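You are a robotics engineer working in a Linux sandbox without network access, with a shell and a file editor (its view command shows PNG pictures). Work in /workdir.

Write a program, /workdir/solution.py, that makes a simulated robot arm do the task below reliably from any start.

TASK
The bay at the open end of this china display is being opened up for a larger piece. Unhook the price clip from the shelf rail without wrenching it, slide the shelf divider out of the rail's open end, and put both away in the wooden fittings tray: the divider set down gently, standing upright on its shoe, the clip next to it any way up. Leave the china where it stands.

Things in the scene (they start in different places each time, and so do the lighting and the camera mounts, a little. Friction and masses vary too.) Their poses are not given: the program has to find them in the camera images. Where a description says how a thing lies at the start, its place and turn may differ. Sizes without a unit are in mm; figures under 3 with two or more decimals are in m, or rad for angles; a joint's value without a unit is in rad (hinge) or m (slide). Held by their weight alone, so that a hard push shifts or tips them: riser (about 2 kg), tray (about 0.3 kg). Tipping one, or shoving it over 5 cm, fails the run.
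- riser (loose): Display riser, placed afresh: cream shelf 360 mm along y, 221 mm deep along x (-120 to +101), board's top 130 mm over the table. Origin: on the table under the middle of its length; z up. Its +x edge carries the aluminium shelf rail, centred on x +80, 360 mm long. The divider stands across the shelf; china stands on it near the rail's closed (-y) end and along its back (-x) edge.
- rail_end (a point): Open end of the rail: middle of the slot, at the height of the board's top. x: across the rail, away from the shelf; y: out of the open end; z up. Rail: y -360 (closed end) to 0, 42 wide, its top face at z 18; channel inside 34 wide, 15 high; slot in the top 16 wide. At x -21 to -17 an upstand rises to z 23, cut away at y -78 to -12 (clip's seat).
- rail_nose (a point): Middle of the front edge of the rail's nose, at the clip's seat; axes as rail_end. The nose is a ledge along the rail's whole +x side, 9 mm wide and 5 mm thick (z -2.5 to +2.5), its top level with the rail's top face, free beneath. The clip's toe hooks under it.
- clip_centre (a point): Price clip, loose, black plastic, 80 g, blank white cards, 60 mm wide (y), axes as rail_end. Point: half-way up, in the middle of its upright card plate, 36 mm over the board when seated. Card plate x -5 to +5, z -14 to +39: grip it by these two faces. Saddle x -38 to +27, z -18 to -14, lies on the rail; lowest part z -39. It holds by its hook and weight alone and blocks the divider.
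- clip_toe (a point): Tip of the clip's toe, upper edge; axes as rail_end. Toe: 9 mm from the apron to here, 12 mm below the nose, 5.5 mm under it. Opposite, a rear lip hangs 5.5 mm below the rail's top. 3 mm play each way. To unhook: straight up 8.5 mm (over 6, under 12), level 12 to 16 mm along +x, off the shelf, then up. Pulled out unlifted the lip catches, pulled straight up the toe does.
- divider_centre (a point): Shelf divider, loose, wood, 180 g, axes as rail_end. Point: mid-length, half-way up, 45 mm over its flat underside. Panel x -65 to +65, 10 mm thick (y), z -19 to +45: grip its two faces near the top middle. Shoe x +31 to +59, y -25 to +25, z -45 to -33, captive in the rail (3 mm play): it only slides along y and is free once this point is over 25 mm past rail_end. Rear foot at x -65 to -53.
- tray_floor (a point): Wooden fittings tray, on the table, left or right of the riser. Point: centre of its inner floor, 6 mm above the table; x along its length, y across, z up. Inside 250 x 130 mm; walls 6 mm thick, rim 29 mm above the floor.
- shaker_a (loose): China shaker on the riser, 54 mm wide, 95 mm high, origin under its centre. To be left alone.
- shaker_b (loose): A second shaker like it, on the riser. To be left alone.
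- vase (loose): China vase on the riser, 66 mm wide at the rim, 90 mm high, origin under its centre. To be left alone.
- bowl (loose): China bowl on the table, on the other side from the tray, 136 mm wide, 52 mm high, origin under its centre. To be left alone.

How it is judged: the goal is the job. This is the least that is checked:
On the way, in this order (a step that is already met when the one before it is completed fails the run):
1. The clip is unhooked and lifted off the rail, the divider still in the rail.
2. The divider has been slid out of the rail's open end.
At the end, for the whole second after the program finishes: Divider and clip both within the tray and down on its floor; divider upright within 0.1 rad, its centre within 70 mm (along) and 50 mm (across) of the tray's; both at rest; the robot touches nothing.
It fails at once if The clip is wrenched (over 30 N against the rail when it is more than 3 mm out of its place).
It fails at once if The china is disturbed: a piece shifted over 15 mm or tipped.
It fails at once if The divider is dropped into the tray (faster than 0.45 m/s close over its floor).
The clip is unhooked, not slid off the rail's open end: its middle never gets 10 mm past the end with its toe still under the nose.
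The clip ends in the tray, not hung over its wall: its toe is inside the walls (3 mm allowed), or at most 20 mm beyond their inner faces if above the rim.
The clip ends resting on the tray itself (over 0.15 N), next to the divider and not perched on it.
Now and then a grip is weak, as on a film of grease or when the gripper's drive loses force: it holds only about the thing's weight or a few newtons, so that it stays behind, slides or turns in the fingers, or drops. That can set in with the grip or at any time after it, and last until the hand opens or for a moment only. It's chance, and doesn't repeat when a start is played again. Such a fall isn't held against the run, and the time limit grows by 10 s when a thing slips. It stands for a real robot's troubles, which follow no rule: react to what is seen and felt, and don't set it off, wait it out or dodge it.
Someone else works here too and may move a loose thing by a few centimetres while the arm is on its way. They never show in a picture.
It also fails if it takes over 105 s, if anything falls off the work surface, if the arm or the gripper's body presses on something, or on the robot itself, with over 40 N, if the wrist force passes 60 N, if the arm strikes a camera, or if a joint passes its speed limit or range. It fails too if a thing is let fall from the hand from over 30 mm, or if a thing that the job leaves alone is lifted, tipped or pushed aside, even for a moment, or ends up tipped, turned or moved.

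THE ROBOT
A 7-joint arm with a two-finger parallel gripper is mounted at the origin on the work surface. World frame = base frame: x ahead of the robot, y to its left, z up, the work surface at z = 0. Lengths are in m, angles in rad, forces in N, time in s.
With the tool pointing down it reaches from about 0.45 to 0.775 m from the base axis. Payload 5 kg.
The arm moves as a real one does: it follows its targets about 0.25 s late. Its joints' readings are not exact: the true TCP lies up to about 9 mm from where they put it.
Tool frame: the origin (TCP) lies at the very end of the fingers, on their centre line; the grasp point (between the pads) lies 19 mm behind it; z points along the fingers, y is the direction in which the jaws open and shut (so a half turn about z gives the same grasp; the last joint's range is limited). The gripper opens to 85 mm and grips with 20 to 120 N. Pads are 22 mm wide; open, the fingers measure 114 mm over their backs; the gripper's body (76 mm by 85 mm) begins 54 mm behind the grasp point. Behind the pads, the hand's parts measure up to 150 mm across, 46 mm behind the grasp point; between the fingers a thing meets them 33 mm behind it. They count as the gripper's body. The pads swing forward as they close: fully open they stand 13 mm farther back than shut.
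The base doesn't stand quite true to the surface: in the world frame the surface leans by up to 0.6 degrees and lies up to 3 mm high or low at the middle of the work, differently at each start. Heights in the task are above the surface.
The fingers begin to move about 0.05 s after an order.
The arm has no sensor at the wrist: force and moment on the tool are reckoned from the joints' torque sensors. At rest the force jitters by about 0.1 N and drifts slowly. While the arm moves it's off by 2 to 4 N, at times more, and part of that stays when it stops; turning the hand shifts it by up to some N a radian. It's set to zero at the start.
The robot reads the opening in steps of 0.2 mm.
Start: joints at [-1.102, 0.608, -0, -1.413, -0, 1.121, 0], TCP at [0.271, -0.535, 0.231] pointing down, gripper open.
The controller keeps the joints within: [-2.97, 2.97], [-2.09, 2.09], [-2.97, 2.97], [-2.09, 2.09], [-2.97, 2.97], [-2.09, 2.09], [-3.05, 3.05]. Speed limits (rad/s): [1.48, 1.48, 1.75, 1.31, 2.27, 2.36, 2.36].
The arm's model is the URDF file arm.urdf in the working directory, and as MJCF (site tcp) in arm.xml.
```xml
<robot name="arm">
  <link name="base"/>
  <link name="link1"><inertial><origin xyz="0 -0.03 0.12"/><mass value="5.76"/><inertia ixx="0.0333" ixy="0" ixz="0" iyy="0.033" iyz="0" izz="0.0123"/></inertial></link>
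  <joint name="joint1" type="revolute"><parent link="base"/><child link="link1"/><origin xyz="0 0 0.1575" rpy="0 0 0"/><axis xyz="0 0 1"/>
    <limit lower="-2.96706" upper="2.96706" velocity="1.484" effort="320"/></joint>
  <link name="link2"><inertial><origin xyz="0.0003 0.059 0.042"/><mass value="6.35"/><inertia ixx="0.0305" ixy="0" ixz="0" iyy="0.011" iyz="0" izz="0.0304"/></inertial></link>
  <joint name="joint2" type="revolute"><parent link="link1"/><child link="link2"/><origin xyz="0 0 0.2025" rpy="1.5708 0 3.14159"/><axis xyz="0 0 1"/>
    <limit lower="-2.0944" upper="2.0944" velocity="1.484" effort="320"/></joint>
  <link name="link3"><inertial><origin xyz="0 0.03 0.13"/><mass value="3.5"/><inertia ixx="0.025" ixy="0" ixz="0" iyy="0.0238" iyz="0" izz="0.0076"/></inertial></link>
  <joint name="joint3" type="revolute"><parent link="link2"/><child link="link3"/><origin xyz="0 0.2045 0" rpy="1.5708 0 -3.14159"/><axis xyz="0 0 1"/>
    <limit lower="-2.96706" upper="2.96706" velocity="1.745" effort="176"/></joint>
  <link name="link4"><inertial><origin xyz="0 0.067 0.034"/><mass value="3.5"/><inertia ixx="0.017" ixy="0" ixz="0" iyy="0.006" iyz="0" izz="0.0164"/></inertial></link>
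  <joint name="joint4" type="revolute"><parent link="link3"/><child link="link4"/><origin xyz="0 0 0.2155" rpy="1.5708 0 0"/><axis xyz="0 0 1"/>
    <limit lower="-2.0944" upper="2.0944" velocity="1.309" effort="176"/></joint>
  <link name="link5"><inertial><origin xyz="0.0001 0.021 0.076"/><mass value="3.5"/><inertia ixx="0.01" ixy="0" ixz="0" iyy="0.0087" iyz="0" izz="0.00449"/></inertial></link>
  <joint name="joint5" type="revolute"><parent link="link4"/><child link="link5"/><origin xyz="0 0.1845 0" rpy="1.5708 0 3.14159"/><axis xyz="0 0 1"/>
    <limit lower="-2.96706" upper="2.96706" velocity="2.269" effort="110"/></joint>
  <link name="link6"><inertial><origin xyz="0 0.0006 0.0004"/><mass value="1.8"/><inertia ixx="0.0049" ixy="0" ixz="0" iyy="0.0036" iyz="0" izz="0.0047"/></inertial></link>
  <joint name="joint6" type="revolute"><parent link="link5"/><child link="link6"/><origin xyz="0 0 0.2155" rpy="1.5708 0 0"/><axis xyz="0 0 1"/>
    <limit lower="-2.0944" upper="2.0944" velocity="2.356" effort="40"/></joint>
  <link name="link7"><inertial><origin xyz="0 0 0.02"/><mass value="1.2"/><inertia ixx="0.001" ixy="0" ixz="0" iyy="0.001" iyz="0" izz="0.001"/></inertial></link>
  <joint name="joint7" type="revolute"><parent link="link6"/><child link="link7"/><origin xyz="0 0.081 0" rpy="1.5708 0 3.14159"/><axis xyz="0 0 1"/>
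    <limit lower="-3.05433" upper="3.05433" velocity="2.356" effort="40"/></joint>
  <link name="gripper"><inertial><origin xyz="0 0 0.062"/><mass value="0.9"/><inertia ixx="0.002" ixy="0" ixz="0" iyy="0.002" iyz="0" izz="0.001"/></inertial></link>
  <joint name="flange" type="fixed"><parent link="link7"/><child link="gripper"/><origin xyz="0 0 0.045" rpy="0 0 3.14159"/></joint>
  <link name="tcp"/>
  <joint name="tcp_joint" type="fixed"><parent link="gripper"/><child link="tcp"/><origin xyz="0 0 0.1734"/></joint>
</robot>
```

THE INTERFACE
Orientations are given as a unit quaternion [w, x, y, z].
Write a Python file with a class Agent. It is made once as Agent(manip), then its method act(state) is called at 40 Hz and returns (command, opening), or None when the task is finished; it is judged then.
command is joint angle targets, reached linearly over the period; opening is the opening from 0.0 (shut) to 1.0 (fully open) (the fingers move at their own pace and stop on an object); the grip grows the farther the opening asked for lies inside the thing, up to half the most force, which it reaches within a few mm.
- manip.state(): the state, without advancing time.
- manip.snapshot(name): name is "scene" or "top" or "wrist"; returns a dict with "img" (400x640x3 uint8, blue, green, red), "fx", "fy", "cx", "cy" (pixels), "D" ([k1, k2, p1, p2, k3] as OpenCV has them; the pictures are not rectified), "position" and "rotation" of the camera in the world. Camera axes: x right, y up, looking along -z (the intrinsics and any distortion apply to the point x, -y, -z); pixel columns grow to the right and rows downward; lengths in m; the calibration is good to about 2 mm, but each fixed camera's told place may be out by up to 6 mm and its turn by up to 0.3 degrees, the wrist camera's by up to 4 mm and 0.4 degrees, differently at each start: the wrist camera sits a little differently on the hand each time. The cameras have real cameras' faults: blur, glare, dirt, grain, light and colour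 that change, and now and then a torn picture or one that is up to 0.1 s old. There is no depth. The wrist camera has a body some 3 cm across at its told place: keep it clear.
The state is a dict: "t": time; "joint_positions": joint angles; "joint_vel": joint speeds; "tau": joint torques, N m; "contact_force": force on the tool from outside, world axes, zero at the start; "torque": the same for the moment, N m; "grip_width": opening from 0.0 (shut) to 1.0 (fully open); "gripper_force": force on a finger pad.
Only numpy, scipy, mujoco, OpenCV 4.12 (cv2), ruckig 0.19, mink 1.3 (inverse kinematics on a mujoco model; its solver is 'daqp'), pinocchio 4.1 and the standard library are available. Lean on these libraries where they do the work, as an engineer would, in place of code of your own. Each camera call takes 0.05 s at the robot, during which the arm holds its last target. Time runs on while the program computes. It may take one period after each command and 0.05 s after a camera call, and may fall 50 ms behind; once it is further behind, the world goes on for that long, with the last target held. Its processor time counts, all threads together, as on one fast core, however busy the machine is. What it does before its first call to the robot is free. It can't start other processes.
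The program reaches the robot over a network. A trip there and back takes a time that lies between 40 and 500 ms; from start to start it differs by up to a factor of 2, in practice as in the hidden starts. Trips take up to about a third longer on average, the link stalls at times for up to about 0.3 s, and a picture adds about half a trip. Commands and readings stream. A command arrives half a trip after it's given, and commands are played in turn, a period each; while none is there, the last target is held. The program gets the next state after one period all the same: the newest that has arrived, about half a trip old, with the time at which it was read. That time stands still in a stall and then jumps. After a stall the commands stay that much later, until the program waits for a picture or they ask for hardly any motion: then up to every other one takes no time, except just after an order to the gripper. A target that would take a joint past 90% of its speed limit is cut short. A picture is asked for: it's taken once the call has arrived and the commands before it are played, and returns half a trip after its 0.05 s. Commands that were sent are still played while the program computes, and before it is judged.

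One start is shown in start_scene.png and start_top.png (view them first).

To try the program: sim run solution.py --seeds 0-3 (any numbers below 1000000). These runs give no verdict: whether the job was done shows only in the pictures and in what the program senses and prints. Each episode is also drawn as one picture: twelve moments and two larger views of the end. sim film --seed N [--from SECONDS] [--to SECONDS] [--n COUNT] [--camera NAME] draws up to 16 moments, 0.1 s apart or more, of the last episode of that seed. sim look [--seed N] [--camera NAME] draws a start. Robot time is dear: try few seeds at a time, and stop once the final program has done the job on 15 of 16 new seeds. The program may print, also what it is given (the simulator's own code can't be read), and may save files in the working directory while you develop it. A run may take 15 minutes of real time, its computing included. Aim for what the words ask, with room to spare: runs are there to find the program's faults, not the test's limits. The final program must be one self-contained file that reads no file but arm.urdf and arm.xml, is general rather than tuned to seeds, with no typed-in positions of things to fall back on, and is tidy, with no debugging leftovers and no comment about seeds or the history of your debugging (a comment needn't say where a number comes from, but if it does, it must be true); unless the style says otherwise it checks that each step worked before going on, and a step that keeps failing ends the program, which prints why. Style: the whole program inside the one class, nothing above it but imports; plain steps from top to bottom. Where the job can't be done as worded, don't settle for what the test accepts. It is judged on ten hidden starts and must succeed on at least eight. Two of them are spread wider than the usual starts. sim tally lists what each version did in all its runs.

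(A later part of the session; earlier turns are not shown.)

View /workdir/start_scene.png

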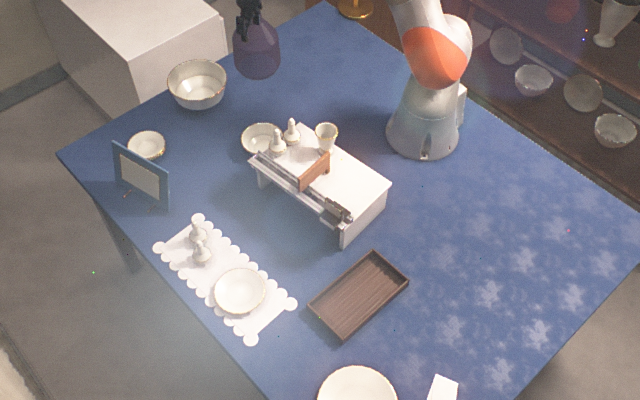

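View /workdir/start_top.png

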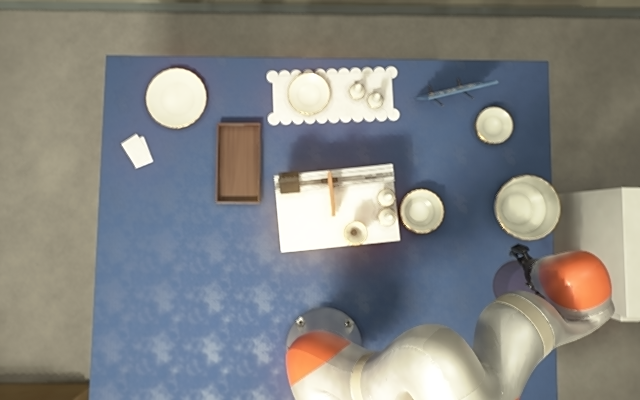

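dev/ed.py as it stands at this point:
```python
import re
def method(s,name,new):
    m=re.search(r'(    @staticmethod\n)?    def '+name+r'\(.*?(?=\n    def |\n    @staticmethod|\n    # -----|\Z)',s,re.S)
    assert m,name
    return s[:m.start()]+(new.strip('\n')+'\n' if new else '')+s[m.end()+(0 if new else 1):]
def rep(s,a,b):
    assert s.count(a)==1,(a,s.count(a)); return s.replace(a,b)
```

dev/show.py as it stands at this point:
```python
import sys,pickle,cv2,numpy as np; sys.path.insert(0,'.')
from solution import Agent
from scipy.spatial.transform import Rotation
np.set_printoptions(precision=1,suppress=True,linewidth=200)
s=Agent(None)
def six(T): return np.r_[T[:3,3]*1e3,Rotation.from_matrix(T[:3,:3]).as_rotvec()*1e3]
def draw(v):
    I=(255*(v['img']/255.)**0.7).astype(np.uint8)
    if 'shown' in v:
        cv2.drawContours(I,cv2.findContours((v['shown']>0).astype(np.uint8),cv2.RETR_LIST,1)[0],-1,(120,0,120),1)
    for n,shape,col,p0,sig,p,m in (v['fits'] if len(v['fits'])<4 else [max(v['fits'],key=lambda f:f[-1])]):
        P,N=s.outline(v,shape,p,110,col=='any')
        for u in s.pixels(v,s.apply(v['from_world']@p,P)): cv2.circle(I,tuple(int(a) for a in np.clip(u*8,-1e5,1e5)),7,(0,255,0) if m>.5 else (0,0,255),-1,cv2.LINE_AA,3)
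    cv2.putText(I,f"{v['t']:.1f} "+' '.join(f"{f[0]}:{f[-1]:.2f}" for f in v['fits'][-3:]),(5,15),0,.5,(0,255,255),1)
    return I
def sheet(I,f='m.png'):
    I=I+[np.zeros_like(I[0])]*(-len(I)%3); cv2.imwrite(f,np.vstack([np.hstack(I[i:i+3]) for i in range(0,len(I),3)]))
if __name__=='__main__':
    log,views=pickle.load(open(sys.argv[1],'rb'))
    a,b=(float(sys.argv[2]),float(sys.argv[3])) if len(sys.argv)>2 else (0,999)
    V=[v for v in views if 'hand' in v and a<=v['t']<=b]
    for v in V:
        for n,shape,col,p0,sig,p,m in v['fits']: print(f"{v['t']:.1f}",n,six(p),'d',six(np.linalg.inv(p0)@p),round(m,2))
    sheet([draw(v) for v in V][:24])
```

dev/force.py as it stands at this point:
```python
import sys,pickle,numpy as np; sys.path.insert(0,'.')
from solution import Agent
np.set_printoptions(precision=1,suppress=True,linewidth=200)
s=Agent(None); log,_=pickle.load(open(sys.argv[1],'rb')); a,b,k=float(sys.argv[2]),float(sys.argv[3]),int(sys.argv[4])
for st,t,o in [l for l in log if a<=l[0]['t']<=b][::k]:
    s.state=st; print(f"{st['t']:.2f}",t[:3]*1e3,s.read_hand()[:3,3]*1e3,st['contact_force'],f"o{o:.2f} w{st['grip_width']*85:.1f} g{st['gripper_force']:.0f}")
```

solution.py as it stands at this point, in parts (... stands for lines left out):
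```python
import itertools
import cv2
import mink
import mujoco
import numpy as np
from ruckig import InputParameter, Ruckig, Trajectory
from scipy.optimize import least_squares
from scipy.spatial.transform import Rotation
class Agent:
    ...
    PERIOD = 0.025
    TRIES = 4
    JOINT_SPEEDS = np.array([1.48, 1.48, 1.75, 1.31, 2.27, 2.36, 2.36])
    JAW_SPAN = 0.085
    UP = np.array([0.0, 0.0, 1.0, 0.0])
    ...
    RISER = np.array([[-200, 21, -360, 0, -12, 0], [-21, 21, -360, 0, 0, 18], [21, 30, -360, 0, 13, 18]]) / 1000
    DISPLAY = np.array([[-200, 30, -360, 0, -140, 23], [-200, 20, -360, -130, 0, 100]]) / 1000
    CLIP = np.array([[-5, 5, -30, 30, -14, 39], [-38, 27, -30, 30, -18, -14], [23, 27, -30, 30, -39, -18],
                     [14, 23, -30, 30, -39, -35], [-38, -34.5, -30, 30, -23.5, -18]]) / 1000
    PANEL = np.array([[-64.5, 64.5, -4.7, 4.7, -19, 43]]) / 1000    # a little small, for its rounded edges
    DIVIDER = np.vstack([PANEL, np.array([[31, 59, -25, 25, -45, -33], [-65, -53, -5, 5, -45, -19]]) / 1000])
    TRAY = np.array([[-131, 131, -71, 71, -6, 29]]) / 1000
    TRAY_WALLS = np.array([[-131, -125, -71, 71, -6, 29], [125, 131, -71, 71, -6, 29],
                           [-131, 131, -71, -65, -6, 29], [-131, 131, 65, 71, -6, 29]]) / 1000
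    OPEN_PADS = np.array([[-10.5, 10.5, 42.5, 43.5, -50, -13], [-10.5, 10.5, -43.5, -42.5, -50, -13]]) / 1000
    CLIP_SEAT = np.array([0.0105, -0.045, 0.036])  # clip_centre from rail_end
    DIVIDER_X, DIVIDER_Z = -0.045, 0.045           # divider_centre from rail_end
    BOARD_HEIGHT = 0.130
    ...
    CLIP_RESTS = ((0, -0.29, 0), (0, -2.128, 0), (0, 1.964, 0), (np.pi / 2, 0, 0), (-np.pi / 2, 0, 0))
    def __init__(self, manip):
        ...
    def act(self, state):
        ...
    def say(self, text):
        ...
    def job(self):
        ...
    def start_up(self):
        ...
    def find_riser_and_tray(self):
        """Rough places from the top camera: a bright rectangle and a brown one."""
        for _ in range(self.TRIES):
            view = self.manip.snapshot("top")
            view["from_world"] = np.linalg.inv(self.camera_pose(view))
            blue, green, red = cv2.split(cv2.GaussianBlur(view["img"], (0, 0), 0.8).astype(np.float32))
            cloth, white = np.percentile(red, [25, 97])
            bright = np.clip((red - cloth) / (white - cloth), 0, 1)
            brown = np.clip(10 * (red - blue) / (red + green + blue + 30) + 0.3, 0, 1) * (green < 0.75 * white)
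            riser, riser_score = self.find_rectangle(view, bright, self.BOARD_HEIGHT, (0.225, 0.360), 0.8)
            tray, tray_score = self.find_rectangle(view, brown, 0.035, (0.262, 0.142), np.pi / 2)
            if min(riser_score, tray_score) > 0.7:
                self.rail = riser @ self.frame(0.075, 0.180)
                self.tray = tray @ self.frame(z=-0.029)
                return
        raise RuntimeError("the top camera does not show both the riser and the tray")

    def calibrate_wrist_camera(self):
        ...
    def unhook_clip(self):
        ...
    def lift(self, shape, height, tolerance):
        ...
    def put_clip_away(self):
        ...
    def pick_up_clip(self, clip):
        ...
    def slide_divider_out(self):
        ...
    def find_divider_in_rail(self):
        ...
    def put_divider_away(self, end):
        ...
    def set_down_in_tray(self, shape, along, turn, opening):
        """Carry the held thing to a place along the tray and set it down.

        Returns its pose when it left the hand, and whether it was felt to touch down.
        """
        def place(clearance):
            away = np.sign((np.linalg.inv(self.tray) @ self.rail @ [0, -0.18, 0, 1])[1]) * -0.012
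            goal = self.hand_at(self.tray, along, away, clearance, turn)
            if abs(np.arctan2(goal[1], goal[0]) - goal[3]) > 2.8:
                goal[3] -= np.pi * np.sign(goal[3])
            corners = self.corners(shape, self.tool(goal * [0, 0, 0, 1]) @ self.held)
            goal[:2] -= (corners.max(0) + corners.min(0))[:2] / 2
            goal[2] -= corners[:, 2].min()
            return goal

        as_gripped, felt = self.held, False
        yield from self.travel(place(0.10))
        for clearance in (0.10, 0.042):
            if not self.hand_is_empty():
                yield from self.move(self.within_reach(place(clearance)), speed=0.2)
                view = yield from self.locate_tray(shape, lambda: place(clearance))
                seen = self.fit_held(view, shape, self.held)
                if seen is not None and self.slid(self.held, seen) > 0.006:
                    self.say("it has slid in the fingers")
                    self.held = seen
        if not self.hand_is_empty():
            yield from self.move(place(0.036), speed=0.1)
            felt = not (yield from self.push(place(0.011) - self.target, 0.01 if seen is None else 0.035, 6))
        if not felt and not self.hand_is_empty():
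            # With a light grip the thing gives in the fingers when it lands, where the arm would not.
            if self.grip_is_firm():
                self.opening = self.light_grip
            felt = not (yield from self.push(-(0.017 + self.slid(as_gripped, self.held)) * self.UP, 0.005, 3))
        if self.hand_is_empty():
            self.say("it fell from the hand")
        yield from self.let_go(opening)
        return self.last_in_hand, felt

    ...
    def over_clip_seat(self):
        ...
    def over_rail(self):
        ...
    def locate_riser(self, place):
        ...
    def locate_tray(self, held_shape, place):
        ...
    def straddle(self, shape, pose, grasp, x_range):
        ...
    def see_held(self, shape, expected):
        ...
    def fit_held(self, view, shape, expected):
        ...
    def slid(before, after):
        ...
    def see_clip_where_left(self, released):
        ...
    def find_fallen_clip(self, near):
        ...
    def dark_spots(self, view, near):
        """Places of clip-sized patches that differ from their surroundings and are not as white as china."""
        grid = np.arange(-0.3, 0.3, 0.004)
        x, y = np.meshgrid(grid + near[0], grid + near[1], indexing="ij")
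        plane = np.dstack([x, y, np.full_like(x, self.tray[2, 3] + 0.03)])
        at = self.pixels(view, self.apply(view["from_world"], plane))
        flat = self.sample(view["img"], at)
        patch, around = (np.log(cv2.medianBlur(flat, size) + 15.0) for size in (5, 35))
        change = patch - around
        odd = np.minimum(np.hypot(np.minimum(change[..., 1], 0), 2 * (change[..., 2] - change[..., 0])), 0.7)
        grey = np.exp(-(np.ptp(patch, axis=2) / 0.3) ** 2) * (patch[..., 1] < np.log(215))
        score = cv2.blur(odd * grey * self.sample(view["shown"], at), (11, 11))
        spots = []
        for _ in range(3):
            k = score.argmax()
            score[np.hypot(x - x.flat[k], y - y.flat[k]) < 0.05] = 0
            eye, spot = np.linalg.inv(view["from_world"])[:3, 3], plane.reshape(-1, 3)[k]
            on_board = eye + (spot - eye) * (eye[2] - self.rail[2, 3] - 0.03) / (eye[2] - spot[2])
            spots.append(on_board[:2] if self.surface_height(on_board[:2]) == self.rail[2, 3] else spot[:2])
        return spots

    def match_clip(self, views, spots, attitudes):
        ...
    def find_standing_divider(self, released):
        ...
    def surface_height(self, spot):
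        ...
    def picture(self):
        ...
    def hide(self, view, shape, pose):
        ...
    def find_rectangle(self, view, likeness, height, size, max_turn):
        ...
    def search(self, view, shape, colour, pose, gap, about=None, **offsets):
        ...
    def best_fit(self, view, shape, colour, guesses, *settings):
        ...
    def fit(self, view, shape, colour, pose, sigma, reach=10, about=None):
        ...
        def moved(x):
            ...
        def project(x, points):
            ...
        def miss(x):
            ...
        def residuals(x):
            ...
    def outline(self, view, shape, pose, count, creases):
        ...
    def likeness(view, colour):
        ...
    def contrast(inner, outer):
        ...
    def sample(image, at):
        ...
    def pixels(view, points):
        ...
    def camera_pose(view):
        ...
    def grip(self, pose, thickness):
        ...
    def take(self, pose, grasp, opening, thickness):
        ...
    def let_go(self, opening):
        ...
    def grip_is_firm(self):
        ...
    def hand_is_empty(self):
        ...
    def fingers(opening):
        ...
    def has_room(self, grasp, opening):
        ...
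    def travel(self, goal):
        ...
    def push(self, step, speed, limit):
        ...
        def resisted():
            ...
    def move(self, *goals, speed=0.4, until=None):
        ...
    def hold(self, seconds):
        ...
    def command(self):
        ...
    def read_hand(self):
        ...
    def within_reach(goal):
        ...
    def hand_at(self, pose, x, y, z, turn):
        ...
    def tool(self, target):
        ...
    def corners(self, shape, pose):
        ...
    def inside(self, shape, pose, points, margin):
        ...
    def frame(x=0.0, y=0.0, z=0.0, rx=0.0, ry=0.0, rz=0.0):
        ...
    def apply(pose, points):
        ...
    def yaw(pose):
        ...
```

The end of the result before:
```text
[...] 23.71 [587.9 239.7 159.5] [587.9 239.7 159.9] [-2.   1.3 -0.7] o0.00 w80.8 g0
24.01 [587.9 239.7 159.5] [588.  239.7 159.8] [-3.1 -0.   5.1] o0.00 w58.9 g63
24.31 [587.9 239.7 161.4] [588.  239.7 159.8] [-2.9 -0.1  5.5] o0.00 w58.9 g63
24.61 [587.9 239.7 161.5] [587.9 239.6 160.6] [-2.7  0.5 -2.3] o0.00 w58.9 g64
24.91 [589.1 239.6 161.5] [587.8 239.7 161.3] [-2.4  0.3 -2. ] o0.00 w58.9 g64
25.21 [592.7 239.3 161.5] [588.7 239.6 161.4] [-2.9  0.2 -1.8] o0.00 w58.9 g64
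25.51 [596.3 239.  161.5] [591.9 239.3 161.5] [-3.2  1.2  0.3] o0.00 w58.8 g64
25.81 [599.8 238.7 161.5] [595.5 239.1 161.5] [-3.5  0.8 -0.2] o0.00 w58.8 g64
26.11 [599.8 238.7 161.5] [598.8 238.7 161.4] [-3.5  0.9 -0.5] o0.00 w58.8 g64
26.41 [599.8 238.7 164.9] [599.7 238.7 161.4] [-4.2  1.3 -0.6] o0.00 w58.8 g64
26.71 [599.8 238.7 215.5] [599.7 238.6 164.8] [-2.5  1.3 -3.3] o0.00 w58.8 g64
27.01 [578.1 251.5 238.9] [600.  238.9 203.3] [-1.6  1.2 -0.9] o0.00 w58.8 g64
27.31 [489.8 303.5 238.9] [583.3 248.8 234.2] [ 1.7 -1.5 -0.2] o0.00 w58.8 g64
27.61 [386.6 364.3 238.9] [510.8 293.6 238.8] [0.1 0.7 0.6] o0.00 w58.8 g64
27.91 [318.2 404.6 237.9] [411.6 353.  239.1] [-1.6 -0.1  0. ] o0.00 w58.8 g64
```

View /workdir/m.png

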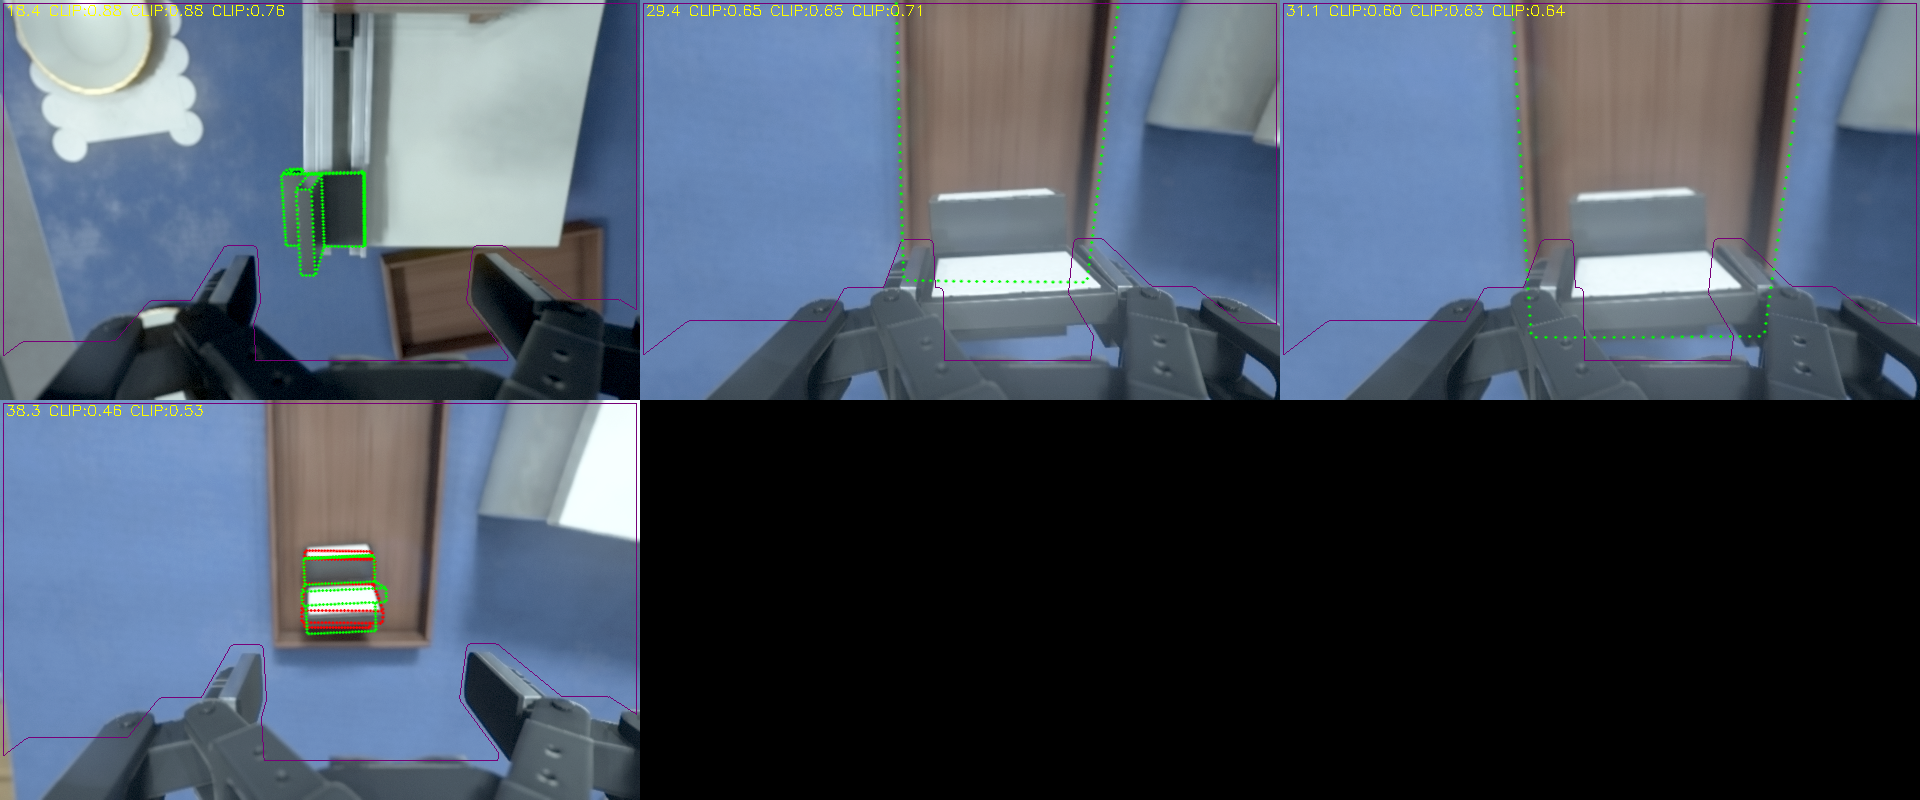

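```bash
cd /workdir; python - <<'E'
import sys; sys.path.insert(0,'dev')
from ed import *
s=open('solution.py').read()
s=rep(s,"def place(clearance):","def place(clearance, along=along):")
s=rep(s,'''        yield from self.travel(place(0.10))
        for clearance in (0.10, 0.042):
            if not self.hand_is_empty():
                yield from self.move(self.within_reach(place(clearance)), speed=0.2)
                view = yield from self.locate_tray(shape, lambda: place(clearance))
''','''        # Looking along the tray, the camera sees its end only from the far half.
        high, low = (0.10, along if turn else abs(along)), (0.042, along)
        yield from self.travel(place(*high))
        for stage in (high, low):
            if not self.hand_is_empty():
                goal = self.within_reach(place(*stage))
                yield from self.move(np.r_[goal[:2], self.target[2], goal[3]], goal, speed=0.2)
                view = yield from self.locate_tray(shape, lambda: place(*stage))
''')
open('solution.py','w').write(s)
E
cat > dev/inj.py <<'E'
    n=0; stage=0
    def command(s):
        q,o=super().command()
        if s.held is not None and s.stage<2:
            p=(np.linalg.inv(s.rail)@np.r_[s.target[:3],1])[:3]
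            if s.stage==0 and p[2]>0.052 and p[0]>0.02: s.n=2; s.stage=1
            elif s.stage==1 and getattr(s,'grips',0)==2 and p[0]>0.0125: s.n=4; s.stage=2
        if s.n: s.n-=1; return q,0.128
        return q,o
    def grip(s,*a):
        s.grips=getattr(s,'grips',0)+1; return (yield from super().grip(*a))
    def put_clip_away(s):
        raise RuntimeError('test over')
E
cat solution.py dev/shim.py dev/inj.py > dev/run2.py; sim run dev/run2.py --seeds 11
for f in data/r_1799219952_4342.pkl data/r_1799220027_4180.pkl; do python dev/show.py $f 17 25 | grep TRAY; python dev/force.py $f 18.5 21.5 16; done
rm -f pics/look_*; for s in $(seq 100 123); do sim look --seed $s --camera top >/dev/null; done
python - <<'E'
import sys,glob; sys.path.insert(0,'dev')
from show import *
c=[v for v in pickle.load(open('data/r_1799220027_4180.pkl','rb'))[1] if v['name']=='top'][0]; I=[]
class M: snapshot=staticmethod(lambda n:c)
s.manip=M; fr=s.find_rectangle; sc=[]
def f2(*a): r=fr(*a); sc.append(r[1]); return r
s.find_rectangle=f2
for f in sorted(glob.glob('pics/look_*')):
    c['img']=cv2.imread(f); s.find_riser_and_tray(); im=c['img'].copy()
    for sh,p in ((s.RISER,s.rail),(s.TRAY,s.tray)):
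        cv2.polylines(im,[cv2.convexHull(s.pixels(c,s.corners(sh,c['from_world']@p)).astype(np.int32))],True,(0,255,0),1)
    cv2.putText(im,'%.2f %.2f'%tuple(sc[-2:]),(130,290),0,.6,(0,255,255),1); I.append(im[60:300,120:520])
cv2.imwrite('m.png',np.vstack([np.hstack(I[i:i+4]) for i in range(0,24,4)]))
E
```

View /workdir/m.png

```text
seed 11: ran (42.77 s, 3.27 s of it while the program computed)
  peaks (forces smoothed over 0.04 s; joint_speed as a share of its limit): {'wrist_N': 8.77, 'joint_speed': 0.62}
  printed:
     15.3 the grip on the clip gave way above the rail   [ -0.3 11.3 11.3]
     25.4 the clip's lip caught on the rail   [ rel z122.3 g61 Fmax-2 -0.2]
     31.7 the clip did not come up with the hand   [ rel z123.4 g59 Fmax-1 8.7 8.7]
     41.1 clip unhooked   [ rel z114.7 g7 Fmax-0 -0.1 0.0]
     41.1 stopped, because test over   []
    file data/r_1799220711_3971.pkl trip 0.1
seed 11 drawn, picture: /workdir/pics/film_23_11.png
1 run
21.0 TRAY [ 605.  -274.1   -2.8    0.     0.   -38.9] d [  5.3   2.8  -8.8   0.    0.  -16.1] 0.89
22.8 TRAY [ 604.8 -274.1   -2.8    0.     0.   -36.4] d [-0.2 -0.1  0.   0.   0.   2.6] 1.0
18.50 [685.6 -96.1 301.5] [694.5 -11.5 301.5] [-0.2  2.7 -0.3] o0.00 w9.4 g59
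18.90 [ 602.2 -206.7  301.5] [683.4 -94.8 301.4] [ 0.5  5.5 -0.9] o0.00 w9.4 g59
19.30 [ 540.9 -288.   297.8] [ 608.1 -202.6  301.8] [-0.1  3.5 -0.8] o0.00 w9.4 g59
19.70 [ 539.  -290.5  201.7] [ 547.1 -281.2  294.4] [-2.4  3.7  0.9] o0.00 w9.4 g59
20.10 [ 539.  -290.5  143. ] [ 540.4 -290.7  207.2] [-1.3  2.4  0. ] o0.00 w9.4 g59
20.50 [ 539.  -290.5  143. ] [ 539.1 -290.5  147.5] [-1.6  1.  -0.5] o0.00 w9.4 g59
21.35 [ 539.1 -289.7  135.1] [ 539.  -290.5  143. ] [-1.9  2.3 -0.3] o0.00 w9.4 g59
19.9 TRAY [ 432.  -435.4    1.1    0.     0.     4.1] d [ 1.6  1.6 -4.9  0.   0.   2.9] 1.0
21.4 TRAY [ 432.2 -434.9    0.6    0.     0.     3.8] d [ 0.2  0.5 -0.5  0.   0.  47.7] 0.95
23.1 TRAY [ 432.2 -434.5    0.6    0.     0.     2.8] d [ 0.   0.4 -0.1  0.   0.  -1.1] 1.0
18.51 [ 400.6 -432.4  225. ] [ 413.4 -422.5  298.2] [-1.1 -0.9 -1. ] o0.00 w9.4 g59
18.91 [ 400.6 -432.4  143.9] [ 402.  -432.9  218.1] [-1.5 -2.2 -0.8] o0.00 w9.4 g59
19.31 [ 400.6 -432.4  143. ] [ 400.7 -432.5  149.2] [ 0.8 -1.9 -2.7] o0.00 w9.4 g59
20.07 [ 398.9 -433.2  142.7] [ 400.6 -432.4  143. ] [-0.  -1.4 -1.3] o0.00 w9.4 g59
20.46 [ 366.8 -447.6  138.2] [ 395.1 -434.8  142.1] [ 0.4 -0.9 -1.3] o0.00 w9.4 g59
20.87 [ 366.6 -447.7  138.1] [ 369.3 -446.5  138.5] [ 1.  -1.4 -0.7] o0.00 w9.4 g59
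```

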